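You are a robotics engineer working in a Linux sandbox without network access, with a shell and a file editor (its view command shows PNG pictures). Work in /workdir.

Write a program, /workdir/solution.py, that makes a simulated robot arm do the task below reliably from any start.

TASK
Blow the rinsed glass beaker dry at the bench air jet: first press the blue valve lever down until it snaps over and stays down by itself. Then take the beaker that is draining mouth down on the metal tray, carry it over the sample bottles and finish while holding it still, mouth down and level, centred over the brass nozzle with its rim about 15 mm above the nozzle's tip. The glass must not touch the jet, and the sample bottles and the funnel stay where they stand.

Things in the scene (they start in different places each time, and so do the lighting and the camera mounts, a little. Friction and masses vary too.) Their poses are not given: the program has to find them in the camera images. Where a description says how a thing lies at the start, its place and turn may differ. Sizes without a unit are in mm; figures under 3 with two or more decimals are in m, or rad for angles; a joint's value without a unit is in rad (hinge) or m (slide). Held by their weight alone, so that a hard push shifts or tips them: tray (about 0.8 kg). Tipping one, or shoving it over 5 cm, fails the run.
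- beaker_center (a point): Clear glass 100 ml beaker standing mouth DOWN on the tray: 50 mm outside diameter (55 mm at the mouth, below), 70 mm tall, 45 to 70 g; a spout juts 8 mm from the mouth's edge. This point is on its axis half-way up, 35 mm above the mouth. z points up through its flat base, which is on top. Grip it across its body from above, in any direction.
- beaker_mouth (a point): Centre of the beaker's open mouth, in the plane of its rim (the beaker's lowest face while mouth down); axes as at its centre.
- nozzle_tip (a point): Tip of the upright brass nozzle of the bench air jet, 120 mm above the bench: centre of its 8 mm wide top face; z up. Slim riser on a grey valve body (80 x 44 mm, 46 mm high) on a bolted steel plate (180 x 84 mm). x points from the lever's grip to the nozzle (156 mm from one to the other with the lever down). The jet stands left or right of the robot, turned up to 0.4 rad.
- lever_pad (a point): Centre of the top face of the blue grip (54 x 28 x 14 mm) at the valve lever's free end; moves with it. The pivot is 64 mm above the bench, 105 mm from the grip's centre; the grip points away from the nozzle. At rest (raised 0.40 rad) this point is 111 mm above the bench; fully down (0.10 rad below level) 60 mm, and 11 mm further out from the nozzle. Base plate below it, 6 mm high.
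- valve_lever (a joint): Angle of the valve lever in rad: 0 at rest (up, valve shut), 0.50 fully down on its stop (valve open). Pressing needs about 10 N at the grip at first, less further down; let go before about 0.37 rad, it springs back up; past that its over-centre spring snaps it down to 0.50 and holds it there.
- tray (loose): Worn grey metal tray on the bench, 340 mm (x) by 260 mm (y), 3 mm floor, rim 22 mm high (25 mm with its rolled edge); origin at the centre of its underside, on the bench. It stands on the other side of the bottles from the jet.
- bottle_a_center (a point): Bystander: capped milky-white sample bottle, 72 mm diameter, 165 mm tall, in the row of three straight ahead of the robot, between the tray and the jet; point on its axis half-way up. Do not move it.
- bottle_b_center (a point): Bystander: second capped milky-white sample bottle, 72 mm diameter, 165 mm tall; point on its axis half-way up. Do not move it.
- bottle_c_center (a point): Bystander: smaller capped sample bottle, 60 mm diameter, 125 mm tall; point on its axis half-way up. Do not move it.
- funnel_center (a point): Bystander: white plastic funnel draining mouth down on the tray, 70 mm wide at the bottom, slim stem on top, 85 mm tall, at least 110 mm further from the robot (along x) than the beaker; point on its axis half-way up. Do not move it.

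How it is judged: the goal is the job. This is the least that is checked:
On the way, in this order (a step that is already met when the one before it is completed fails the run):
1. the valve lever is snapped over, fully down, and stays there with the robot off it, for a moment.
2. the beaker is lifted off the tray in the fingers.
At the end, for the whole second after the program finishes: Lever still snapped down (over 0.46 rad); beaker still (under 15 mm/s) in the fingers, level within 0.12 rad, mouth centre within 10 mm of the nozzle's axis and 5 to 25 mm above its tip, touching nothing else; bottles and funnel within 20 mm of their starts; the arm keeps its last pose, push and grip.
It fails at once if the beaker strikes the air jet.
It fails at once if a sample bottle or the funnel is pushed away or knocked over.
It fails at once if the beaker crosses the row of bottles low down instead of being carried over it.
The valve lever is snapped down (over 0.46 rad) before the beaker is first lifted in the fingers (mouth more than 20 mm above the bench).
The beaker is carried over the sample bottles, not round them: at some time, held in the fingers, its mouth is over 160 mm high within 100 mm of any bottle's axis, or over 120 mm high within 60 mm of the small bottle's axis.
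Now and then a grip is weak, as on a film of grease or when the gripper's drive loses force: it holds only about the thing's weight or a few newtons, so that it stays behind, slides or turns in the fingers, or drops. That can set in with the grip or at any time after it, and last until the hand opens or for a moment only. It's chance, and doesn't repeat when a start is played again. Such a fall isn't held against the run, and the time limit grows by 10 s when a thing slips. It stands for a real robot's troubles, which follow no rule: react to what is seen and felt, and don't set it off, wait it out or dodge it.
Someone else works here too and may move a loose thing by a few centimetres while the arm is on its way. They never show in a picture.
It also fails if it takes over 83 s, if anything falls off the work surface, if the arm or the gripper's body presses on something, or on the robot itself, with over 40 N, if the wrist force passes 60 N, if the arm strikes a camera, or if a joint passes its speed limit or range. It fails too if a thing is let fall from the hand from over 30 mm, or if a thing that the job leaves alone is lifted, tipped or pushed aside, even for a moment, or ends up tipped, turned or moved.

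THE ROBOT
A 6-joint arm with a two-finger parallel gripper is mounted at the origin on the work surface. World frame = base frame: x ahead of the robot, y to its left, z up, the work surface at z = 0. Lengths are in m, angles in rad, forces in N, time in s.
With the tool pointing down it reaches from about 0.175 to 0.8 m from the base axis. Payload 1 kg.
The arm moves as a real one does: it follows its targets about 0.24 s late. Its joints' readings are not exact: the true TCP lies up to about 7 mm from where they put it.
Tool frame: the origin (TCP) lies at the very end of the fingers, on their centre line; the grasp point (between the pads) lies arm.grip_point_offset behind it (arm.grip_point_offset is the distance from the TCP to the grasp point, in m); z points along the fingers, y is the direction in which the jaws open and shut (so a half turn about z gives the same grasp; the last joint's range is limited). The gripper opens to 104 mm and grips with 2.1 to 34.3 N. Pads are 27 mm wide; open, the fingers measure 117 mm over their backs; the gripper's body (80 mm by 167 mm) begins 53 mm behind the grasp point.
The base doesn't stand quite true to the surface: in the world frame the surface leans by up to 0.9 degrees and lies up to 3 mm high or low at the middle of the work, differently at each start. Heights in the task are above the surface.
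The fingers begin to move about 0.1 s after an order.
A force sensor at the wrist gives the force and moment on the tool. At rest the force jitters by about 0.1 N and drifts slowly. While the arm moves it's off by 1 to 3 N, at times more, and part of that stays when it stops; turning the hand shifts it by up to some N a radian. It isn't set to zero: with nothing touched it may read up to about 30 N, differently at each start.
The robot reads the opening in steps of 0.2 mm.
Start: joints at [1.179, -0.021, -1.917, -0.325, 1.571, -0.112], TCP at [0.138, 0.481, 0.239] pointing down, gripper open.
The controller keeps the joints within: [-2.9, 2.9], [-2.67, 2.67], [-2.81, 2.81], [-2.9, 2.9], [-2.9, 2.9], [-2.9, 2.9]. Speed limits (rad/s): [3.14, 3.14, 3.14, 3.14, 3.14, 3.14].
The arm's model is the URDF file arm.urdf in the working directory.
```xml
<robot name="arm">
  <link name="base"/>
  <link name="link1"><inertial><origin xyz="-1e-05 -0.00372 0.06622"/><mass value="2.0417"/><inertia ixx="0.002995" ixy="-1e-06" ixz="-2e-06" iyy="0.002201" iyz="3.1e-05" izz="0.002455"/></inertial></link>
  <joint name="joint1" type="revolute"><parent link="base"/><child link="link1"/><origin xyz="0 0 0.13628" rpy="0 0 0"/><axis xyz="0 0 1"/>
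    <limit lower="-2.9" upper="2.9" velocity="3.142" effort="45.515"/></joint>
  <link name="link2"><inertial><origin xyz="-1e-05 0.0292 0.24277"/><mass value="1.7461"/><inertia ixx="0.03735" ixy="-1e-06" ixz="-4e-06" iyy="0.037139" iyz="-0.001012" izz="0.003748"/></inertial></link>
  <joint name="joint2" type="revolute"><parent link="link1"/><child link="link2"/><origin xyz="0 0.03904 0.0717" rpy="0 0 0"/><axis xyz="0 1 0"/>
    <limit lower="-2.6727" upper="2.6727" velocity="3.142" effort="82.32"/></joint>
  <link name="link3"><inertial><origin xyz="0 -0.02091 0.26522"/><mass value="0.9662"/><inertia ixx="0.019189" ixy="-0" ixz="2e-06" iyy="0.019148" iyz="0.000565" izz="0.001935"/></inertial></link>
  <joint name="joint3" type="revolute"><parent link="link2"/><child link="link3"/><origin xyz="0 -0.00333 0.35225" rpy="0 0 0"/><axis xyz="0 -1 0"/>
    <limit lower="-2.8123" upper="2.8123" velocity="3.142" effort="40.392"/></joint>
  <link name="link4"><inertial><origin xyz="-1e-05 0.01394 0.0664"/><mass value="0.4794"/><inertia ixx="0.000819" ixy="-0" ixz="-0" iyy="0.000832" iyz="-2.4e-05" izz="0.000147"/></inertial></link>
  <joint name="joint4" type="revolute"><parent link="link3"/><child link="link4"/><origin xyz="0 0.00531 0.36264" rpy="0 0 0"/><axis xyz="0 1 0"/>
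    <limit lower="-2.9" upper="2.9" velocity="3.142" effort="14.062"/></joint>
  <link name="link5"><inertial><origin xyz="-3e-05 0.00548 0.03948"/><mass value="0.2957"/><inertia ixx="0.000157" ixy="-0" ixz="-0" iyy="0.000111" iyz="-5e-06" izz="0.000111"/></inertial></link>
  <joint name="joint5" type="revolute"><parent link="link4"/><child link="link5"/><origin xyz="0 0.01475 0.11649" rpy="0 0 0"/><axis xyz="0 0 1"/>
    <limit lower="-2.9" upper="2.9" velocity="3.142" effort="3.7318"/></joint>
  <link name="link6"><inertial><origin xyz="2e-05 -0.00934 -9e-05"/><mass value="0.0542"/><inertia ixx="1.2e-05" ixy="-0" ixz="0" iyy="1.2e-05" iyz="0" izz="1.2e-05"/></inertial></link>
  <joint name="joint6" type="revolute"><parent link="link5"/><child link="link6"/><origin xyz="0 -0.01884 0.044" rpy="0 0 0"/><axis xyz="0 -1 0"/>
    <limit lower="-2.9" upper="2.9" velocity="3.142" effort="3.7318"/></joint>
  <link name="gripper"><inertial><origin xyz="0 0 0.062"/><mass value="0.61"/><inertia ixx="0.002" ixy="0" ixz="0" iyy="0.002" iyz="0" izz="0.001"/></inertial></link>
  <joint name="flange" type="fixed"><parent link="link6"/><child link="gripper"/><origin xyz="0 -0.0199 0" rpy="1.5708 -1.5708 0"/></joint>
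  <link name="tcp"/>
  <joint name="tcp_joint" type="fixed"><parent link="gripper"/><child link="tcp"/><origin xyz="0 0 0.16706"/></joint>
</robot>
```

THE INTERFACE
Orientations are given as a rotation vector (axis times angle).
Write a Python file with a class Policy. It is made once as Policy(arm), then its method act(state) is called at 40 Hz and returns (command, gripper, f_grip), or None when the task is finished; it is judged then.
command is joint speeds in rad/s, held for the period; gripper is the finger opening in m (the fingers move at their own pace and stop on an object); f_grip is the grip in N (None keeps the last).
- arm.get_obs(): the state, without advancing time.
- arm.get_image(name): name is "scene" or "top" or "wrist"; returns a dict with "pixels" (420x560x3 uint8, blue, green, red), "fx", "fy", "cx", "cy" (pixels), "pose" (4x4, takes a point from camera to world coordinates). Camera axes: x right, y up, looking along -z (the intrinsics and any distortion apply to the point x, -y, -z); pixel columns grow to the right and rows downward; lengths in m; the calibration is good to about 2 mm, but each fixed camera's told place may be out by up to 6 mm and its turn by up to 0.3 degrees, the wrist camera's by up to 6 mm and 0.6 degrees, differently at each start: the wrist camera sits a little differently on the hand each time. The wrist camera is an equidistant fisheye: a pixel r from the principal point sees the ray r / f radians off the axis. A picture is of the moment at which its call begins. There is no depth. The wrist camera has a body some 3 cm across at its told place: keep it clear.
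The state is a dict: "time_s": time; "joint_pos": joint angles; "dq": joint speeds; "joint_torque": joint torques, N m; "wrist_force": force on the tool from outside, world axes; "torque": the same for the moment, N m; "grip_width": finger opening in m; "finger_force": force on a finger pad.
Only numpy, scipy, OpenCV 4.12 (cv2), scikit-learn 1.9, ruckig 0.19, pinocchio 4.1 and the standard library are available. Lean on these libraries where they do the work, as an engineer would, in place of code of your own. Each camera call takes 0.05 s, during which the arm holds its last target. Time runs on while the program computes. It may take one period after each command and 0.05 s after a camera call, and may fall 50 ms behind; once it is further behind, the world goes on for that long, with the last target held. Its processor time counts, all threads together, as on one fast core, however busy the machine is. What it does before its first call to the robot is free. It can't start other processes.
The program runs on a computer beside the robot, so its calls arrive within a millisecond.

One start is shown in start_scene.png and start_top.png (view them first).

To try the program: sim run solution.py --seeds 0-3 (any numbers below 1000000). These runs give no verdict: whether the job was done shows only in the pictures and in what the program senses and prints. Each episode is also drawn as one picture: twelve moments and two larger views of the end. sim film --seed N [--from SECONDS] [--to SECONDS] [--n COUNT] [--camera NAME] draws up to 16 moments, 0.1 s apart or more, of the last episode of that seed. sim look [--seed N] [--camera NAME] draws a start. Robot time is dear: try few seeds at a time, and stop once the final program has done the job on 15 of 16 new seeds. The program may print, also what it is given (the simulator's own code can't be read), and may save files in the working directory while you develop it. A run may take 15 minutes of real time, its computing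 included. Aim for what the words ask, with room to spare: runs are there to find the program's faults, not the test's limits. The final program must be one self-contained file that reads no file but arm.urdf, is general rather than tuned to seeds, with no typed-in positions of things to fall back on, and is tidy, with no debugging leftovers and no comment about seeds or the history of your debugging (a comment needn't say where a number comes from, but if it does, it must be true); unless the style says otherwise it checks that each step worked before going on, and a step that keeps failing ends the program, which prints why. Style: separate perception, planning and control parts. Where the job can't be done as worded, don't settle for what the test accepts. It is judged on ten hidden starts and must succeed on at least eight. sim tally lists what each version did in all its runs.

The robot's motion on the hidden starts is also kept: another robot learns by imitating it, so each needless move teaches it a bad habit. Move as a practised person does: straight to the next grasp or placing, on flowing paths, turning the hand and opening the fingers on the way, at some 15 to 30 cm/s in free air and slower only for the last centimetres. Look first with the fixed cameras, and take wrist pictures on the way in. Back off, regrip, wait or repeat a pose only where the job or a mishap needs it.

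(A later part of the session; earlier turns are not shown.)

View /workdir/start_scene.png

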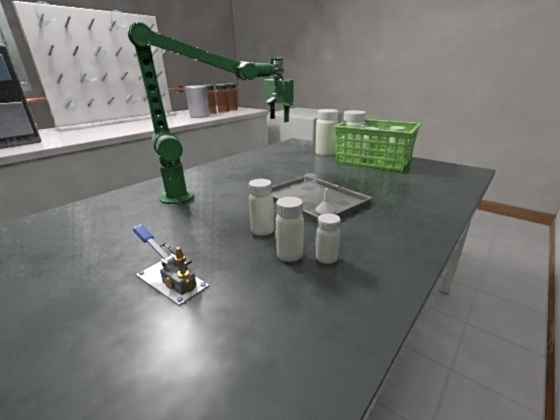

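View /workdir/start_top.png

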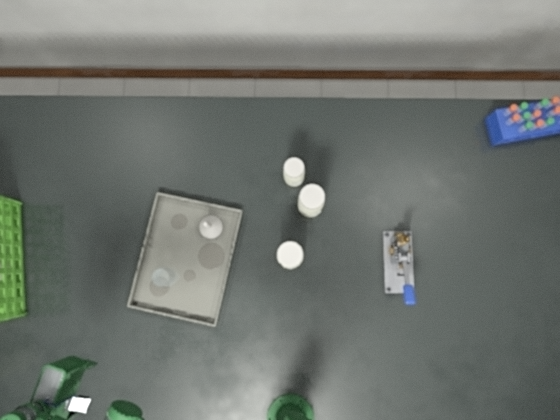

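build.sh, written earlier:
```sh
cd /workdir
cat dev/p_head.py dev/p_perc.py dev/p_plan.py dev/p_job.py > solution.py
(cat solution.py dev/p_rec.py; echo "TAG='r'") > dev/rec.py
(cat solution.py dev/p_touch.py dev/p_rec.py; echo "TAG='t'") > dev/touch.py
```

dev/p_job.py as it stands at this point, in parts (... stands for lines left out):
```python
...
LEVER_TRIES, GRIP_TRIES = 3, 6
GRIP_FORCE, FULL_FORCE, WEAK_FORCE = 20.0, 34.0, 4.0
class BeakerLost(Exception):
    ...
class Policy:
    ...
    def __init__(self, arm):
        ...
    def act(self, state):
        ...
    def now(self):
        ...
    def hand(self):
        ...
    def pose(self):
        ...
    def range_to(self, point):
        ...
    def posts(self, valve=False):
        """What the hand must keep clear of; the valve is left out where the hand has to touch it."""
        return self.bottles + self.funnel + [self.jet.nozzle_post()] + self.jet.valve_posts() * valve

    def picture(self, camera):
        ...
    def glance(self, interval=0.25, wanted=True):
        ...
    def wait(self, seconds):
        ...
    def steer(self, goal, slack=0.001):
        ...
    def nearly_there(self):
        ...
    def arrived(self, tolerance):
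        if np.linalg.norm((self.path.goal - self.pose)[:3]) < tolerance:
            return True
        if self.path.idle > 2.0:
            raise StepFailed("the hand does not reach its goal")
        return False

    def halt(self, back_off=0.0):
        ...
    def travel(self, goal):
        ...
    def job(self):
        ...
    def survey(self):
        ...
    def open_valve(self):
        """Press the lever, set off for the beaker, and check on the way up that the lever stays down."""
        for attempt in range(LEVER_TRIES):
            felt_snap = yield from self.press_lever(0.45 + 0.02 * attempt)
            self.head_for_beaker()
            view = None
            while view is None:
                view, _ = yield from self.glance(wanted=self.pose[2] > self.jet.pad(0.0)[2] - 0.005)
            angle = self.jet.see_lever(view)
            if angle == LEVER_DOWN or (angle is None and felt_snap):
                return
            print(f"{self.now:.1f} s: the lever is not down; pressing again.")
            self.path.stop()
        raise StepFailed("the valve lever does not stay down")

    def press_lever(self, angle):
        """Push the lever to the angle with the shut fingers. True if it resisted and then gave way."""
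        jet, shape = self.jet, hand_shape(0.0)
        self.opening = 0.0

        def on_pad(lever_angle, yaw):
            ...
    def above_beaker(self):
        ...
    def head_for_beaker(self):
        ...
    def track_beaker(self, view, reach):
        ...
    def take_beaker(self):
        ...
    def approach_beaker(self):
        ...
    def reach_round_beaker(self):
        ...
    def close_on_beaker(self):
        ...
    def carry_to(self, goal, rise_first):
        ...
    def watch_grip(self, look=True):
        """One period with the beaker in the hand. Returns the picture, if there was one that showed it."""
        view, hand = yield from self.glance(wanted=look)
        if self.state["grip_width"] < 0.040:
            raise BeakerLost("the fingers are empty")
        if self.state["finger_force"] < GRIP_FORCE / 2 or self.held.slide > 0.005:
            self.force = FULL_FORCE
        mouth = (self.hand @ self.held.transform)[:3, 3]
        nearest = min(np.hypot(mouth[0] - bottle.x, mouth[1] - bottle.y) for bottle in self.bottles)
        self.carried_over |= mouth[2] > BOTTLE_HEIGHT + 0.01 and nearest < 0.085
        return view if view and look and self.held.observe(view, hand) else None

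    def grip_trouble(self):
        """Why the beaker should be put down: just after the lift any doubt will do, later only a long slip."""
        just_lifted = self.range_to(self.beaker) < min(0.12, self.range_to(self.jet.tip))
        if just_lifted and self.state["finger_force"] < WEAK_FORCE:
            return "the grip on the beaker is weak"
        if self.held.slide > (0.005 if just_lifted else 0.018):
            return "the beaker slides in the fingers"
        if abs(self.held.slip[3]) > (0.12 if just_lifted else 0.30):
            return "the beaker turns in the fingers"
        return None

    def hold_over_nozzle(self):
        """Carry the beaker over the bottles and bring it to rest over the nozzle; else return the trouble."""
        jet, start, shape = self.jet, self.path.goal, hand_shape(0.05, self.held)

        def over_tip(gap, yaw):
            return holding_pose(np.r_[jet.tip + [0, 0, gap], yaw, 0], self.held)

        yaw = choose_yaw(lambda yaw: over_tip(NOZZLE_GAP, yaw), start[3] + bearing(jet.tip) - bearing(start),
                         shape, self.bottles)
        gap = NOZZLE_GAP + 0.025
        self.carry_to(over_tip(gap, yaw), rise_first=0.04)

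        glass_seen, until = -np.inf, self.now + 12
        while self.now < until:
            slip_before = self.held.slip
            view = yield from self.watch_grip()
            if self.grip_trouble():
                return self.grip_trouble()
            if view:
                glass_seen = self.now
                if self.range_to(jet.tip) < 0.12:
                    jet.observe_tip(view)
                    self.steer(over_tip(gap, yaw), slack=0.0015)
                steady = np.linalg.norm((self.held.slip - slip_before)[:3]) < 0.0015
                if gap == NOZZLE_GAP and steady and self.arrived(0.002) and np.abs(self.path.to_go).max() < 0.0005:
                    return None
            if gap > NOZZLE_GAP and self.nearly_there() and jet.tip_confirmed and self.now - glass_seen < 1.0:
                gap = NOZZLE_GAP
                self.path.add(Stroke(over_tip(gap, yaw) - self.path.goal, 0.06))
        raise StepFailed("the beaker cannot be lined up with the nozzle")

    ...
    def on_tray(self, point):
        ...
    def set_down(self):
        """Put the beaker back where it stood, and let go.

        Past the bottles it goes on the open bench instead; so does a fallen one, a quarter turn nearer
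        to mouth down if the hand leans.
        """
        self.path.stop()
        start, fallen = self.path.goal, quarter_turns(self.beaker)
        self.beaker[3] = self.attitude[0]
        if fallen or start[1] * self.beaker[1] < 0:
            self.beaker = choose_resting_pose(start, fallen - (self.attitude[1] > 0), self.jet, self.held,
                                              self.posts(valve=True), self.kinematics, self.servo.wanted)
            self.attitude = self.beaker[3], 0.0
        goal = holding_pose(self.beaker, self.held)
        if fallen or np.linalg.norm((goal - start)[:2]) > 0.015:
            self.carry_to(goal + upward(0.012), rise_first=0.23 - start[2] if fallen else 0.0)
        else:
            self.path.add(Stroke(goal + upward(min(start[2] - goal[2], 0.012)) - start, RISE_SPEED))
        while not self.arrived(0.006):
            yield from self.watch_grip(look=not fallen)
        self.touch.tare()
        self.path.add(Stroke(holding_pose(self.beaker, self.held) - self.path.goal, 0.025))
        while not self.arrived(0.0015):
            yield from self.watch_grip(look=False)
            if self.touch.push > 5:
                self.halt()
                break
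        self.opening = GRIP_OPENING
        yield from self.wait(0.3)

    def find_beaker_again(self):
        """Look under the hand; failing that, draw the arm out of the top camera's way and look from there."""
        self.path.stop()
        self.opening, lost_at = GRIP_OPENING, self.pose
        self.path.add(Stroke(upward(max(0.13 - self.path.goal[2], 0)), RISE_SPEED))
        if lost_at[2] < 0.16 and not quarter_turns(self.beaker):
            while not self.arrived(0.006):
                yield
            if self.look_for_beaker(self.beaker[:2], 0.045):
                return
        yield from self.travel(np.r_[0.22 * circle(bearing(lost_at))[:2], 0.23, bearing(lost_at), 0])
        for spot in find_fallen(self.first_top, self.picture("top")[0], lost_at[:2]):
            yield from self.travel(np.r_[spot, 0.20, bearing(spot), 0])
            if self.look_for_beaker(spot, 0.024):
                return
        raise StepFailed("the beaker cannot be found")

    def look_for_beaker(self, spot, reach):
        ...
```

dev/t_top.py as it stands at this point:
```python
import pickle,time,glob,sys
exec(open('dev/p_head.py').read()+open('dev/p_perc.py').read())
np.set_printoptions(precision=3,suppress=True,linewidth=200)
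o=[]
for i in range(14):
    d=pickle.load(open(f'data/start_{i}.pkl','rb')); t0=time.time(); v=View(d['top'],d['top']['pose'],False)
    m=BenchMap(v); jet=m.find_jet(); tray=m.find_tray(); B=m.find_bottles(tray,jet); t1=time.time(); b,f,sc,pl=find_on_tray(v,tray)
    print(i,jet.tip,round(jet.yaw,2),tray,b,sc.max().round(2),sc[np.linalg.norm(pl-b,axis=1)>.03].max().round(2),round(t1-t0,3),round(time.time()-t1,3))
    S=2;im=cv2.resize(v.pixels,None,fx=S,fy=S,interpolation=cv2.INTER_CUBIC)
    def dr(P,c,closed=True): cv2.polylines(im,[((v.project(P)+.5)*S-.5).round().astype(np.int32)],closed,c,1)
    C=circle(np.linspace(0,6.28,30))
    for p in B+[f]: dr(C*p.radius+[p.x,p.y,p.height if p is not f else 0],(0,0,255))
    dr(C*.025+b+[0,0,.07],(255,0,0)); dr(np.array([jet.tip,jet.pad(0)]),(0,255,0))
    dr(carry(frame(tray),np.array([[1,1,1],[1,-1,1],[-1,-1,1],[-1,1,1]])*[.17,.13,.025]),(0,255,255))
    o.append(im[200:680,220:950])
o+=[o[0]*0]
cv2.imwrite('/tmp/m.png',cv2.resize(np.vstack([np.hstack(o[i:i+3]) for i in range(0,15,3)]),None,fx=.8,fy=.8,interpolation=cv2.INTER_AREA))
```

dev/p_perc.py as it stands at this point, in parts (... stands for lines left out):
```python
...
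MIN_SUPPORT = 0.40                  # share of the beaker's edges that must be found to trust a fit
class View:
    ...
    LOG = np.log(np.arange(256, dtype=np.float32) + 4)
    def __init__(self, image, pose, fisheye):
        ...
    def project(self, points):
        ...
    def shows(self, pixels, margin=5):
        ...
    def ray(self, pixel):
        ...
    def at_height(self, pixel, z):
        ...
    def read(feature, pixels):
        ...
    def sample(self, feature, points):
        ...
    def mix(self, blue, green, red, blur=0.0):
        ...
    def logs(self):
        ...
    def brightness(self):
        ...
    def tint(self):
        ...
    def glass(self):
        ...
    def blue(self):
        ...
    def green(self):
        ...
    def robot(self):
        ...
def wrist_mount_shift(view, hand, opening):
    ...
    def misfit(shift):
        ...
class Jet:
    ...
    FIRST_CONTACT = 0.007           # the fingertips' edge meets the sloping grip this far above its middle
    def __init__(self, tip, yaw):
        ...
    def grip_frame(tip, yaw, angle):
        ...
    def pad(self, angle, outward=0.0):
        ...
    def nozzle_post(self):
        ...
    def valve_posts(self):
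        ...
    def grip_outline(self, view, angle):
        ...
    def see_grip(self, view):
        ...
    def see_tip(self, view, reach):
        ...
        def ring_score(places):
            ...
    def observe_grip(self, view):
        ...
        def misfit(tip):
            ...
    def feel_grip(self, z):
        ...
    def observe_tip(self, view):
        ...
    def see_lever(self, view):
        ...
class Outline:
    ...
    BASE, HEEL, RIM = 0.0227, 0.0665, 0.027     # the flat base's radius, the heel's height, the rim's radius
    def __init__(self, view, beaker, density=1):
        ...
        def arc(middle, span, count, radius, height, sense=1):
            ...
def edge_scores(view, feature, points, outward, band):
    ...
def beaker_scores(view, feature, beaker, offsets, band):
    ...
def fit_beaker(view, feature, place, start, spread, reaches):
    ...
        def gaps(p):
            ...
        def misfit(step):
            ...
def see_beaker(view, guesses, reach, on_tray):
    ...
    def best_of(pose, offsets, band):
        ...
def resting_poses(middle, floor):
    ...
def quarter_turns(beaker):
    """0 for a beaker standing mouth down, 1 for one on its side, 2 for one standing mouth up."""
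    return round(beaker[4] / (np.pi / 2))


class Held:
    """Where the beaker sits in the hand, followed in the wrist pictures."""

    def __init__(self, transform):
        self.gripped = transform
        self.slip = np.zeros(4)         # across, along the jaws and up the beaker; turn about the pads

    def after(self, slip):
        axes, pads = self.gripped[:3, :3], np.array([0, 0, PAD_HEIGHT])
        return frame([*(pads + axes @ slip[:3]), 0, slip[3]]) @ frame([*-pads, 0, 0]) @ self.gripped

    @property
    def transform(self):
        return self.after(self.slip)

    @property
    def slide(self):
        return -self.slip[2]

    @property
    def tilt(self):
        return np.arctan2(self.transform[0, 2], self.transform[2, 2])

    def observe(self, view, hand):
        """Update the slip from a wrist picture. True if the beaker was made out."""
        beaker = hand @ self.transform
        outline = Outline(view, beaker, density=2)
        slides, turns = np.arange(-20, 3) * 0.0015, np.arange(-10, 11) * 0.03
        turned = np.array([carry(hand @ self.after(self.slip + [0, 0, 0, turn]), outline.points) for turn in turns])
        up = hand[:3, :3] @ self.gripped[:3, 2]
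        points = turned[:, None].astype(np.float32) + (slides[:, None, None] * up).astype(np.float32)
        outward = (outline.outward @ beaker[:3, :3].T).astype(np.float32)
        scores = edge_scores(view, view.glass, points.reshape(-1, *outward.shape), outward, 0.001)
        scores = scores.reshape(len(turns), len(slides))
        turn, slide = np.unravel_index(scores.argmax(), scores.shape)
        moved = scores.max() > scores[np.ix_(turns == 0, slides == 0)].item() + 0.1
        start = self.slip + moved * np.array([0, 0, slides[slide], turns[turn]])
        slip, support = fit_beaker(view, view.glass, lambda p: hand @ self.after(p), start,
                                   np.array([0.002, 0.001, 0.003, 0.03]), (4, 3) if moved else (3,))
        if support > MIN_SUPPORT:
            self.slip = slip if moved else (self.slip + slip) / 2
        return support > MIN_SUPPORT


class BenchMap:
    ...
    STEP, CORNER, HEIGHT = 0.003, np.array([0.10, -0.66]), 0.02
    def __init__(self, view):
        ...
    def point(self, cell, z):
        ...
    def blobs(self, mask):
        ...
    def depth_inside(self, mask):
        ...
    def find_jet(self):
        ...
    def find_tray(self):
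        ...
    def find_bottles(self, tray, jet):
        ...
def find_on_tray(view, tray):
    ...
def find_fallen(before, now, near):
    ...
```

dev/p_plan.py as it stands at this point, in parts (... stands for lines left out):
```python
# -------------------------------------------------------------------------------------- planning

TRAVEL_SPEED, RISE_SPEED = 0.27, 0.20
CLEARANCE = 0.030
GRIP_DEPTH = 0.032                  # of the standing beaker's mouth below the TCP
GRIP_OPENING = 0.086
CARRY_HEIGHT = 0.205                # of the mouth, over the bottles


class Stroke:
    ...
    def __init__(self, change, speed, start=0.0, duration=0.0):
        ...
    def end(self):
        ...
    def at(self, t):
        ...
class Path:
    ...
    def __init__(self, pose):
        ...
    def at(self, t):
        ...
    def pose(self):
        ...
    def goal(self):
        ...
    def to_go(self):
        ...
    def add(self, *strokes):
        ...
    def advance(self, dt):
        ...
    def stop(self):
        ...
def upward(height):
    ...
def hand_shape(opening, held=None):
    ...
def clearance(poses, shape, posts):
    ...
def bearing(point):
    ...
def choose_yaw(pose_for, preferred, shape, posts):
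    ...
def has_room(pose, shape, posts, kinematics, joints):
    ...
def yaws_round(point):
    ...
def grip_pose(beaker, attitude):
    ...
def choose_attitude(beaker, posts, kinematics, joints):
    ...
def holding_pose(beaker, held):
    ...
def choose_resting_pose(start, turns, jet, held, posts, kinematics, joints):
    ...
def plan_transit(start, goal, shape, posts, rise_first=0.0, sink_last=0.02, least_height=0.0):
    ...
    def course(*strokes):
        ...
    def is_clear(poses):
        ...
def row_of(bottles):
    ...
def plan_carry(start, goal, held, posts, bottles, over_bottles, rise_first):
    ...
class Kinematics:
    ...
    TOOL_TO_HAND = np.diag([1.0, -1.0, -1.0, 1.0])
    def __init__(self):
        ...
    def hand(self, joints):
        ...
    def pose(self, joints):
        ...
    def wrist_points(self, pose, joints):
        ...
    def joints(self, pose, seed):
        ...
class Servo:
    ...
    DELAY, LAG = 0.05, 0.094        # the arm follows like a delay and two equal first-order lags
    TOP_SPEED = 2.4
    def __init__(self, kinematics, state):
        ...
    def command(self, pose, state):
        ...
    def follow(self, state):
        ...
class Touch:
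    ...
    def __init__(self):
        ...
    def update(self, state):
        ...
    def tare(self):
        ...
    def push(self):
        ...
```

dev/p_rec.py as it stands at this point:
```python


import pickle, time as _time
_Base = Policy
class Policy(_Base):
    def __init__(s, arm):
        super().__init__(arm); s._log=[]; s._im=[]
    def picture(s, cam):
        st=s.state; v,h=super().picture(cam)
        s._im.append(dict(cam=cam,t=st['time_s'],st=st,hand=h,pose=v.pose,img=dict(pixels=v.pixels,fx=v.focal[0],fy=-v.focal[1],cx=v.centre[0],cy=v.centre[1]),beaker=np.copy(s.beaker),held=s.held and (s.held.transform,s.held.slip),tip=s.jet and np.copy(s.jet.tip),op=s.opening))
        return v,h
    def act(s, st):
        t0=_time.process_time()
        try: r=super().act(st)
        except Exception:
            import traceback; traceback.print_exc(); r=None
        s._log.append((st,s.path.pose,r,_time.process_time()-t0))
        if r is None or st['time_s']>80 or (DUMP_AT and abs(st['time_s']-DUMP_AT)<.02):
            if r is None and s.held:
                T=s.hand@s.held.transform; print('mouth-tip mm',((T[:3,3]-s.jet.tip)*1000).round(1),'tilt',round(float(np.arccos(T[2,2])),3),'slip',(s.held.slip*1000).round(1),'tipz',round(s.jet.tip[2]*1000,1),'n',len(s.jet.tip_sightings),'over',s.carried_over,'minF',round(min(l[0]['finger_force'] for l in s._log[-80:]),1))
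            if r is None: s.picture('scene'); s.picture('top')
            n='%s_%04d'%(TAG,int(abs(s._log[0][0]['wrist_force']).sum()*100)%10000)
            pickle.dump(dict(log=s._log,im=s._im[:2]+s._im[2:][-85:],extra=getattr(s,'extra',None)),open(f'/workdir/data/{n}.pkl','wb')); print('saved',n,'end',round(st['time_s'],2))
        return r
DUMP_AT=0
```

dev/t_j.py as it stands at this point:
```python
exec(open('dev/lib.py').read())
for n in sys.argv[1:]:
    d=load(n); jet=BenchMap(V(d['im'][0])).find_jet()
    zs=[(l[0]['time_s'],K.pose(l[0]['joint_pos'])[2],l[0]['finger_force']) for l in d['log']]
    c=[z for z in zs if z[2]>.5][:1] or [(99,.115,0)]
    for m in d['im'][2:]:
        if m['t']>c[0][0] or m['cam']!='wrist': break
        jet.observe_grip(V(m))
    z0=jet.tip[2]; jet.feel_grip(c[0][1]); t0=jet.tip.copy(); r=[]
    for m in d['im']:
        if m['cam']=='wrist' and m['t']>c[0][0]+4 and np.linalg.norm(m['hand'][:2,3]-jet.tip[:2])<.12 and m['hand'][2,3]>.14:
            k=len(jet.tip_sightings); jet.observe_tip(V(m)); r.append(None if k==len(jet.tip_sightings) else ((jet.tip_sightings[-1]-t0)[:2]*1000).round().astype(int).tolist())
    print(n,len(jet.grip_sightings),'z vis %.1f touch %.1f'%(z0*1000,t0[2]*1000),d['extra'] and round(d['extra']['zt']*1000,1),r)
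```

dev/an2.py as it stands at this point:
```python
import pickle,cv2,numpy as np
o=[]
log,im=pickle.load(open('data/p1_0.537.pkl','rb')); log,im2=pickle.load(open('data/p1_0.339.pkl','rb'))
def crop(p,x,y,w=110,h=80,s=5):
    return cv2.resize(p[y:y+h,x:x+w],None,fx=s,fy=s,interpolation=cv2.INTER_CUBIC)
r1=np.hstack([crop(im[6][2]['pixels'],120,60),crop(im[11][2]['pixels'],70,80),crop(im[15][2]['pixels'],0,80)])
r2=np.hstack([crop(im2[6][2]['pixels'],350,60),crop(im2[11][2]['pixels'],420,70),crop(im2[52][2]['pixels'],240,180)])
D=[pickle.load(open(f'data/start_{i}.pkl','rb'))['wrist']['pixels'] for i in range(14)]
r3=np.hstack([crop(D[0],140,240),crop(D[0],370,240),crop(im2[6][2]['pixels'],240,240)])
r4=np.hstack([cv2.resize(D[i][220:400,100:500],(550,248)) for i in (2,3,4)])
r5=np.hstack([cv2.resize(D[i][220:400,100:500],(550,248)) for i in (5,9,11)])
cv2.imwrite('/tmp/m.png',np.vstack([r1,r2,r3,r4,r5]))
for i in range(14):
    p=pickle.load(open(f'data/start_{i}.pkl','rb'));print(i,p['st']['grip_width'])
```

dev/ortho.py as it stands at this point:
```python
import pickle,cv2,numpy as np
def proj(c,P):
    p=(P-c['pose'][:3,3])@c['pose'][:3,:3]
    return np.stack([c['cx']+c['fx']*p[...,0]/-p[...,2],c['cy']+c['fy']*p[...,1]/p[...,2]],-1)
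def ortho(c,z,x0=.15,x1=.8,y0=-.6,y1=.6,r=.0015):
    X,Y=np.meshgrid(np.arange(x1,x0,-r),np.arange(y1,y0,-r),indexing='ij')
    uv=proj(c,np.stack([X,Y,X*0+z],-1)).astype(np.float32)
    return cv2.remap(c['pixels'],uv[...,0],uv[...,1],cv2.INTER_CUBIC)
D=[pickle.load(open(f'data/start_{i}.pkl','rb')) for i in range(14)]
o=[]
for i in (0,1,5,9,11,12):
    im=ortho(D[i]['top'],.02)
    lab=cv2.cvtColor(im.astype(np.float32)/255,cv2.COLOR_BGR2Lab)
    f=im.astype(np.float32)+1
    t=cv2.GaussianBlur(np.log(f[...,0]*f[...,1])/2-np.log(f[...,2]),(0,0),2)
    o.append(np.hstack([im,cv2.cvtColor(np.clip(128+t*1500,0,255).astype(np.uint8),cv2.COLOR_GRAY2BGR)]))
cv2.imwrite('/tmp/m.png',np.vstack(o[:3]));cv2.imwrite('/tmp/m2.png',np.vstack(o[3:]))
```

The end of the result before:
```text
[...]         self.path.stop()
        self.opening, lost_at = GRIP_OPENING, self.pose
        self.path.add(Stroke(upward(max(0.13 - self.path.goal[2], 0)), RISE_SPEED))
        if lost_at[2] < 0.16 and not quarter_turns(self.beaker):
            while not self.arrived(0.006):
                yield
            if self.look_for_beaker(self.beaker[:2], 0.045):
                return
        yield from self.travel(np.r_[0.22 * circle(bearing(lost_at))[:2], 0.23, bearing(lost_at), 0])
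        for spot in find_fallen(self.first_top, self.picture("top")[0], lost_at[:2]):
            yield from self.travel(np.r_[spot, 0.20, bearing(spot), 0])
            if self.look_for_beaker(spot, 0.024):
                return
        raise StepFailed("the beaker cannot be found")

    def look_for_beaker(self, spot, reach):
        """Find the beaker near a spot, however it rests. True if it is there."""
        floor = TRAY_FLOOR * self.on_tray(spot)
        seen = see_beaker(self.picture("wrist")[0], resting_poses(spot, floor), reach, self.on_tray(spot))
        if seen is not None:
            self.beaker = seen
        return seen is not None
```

```bash
cd /workdir; python - <<'E'
def sub(s,a,b):
    assert a in s,a
    return s.replace(a,b)
s=open('dev/p_job.py').read()
s=sub(s,"        return self.bottles + self.funnel + [self.jet.nozzle_post()] + self.jet.valve_posts() * valve","        return self.bottles + self.funnel + [self.jet.nozzle_post()] + (self.jet.valve_posts() if valve else [])")
s=sub(s,"if np.linalg.norm((self.path.goal - self.pose)[:3]) < tolerance:","if max(np.linalg.norm(gap[:3]) for gap in (self.path.goal - self.pose, self.path.to_go)) < tolerance:")
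s=sub(s,'''Returns the picture, if there was one that showed it."""''','''Returns the picture, if one was taken."""''')
s=sub(s,"        return view if view and look and self.held.observe(view, hand) else None\n","        if view and look:\n            self.held.observe(view, hand)\n        return view\n")
s=sub(s,"(0.005 if just_lifted else 0.018)","(0.005 if just_lifted else 0.024)")
s=sub(s,'''turns in the fingers"
''','''turns in the fingers"
        if self.held.misses > 6:
            return "the beaker cannot be made out in the fingers"
''')
a=s.index("        glass_seen, until"); b=s.index('        raise StepFailed("the beaker cannot be lined up')
s=s[:a]+'''        until = self.now + 15
        while self.now < until:
            view = yield from self.watch_grip()
            trouble = self.grip_trouble()
            if trouble:
                return trouble
            if view and self.range_to(jet.tip) < 0.12:
                jet.observe_tip(view)
                self.steer(over_tip(gap, yaw), slack=0.0015)
                if gap == NOZZLE_GAP and self.held.steady and self.arrived(0.002):
                    if not jet.tip_confirmed:
                        print("The nozzle's tip was not sighted; its place is taken from the lever's.")
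                    return None
            if gap > NOZZLE_GAP and self.nearly_there():
                gap = NOZZLE_GAP
                self.path.add(Stroke(over_tip(gap, yaw) - self.path.goal, 0.06))
'''+s[b:]
s=sub(s,'''        self.path.stop()
        start, fallen =''','''        if self.range_to(self.beaker) < 0.01:
            self.halt()
        self.path.stop()
        start, fallen =''')
s=sub(s,'''            self.carry_to(goal + upward(0.012), rise_first=0.23 - start[2] if fallen else 0.0)
''','''            off_nozzle = 0.03 if self.range_to(self.jet.tip) < 0.06 else 0.0
            self.carry_to(goal + upward(0.012), rise_first=0.23 - start[2] if fallen else off_nozzle)
''')
s=sub(s,'''        self.path.stop()
        self.opening, lost_at = GRIP_OPENING, self.pose
        self.path.add(Stroke(upward(max(0.13 - self.path.goal[2], 0)), RISE_SPEED))
        if lost_at[2] < 0.16 and not quarter_turns(self.beaker):
            while not self.arrived(0.006):
                yield
''','''        self.path.stop()
        self.opening, lost_at = GRIP_OPENING, self.pose
        if lost_at[2] < 0.16:
            self.halt(0.005)
            self.path.add(Stroke(upward(max(0.13 - lost_at[2], 0)), RISE_SPEED))
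            while not self.arrived(0.006):
                yield
''')
s=sub(s,"if self.look_for_beaker(self.beaker[:2], 0.045):","if self.look_for_beaker(self.pose[:2], 0.054):")
s=sub(s,"hand_shape(0.05, self.held)","hand_shape(2 * BEAKER_RADIUS, self.held)")
open('dev/p_job.py','w').write(s)
s=open('dev/p_perc.py').read()
s=sub(s,"turn about the pads\n","turn about the pads\n        self.slides, self.misses = deque([0.0], maxlen=4), 0\n")
s=sub(s,'''    @property
    def tilt(self):''','''    @property
    def steady(self):
        return np.ptp(self.slides) < 0.002

    @property
    def tilt(self):''')
s=sub(s,'''Update the slip from a wrist picture. True if the beaker was made out.''','''Update the slip from a wrist picture, or count a miss.''')
s=sub(s,'''        if support > MIN_SUPPORT:
            self.slip = slip if moved else (self.slip + slip) / 2
        return support > MIN_SUPPORT
''','''        if support < MIN_SUPPORT:
            self.misses += 1
            return
        self.slip, self.misses = slip if moved else (self.slip + slip) / 2, 0
        self.slides.append(self.slide)
''')
open('dev/p_perc.py','w').write(s)
s=open('dev/p_plan.py').read()
s=sub(s,"TRAVEL_SPEED, RISE_SPEED = 0.27, 0.20","TRAVEL_SPEED, RISE_SPEED = 0.25, 0.18")
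open('dev/p_plan.py','w').write(s)
s=open('dev/p_rec.py').read()
s=sub(s,"            if r is None: s.picture","            if r is None: print('top->last beaker mm',((s.beaker[:2]-s._im[2]['beaker'][:2])*1000).round(),'miss',s.held and s.held.misses,'force',s.force)\n            if r is None: s.picture")
open('dev/p_rec.py','w').write(s)
E
sh dev/build.sh; mkdir -p looks; seq 100 159 | xargs -P1 -I{} sh -c 'cp $(sim look --seed {} --camera top | cut -d" " -f2) looks/{}.png'; rm pics/look_*
cat > dev/t_look.py <<'E'
exec(open('dev/lib.py').read())
c=pickle.load(open('data/start_3.pkl','rb'))['top']; o=[]
for f in sorted(glob.glob('looks/*.png')):
    c['pixels']=cv2.imread(f); v=View(c,c['pose'],False); im=v.pixels.copy()
    def dr(P,c): cv2.polylines(im,[v.project(P).round().astype(np.int32)],True,c,1)
    try:
        m=BenchMap(v); jet=m.find_jet(); tray=m.find_tray(); B=m.find_bottles(tray,jet); b,F=find_on_tray(v,tray); C=circle(np.linspace(0,6.28,30))
        for p in B+F[:1]: dr(C*p.radius+[p.x,p.y,p.height if p in B else 0],(0,0,255))
        dr(C*.04+b[:3]+[0,0,.04],(255,0,0)); dr(np.array([jet.tip,jet.pad(0)]),(0,255,0))
        dr(carry(frame(tray),np.array([[1,1,1],[1,-1,1],[-1,-1,1],[-1,1,1]])*[.17,.13,.025]),(0,255,255))
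    except StepFailed as e: print(f,e)
    o.append(lab(im[105:345,95:475],f[6:9]))
sheet(o[:30],'/tmp/m.png',5,1);sheet(o[30:],'/tmp/m2.png',5,1)
E
python dev/t_look.py
```

View /tmp/m.png

View /tmp/m2.png

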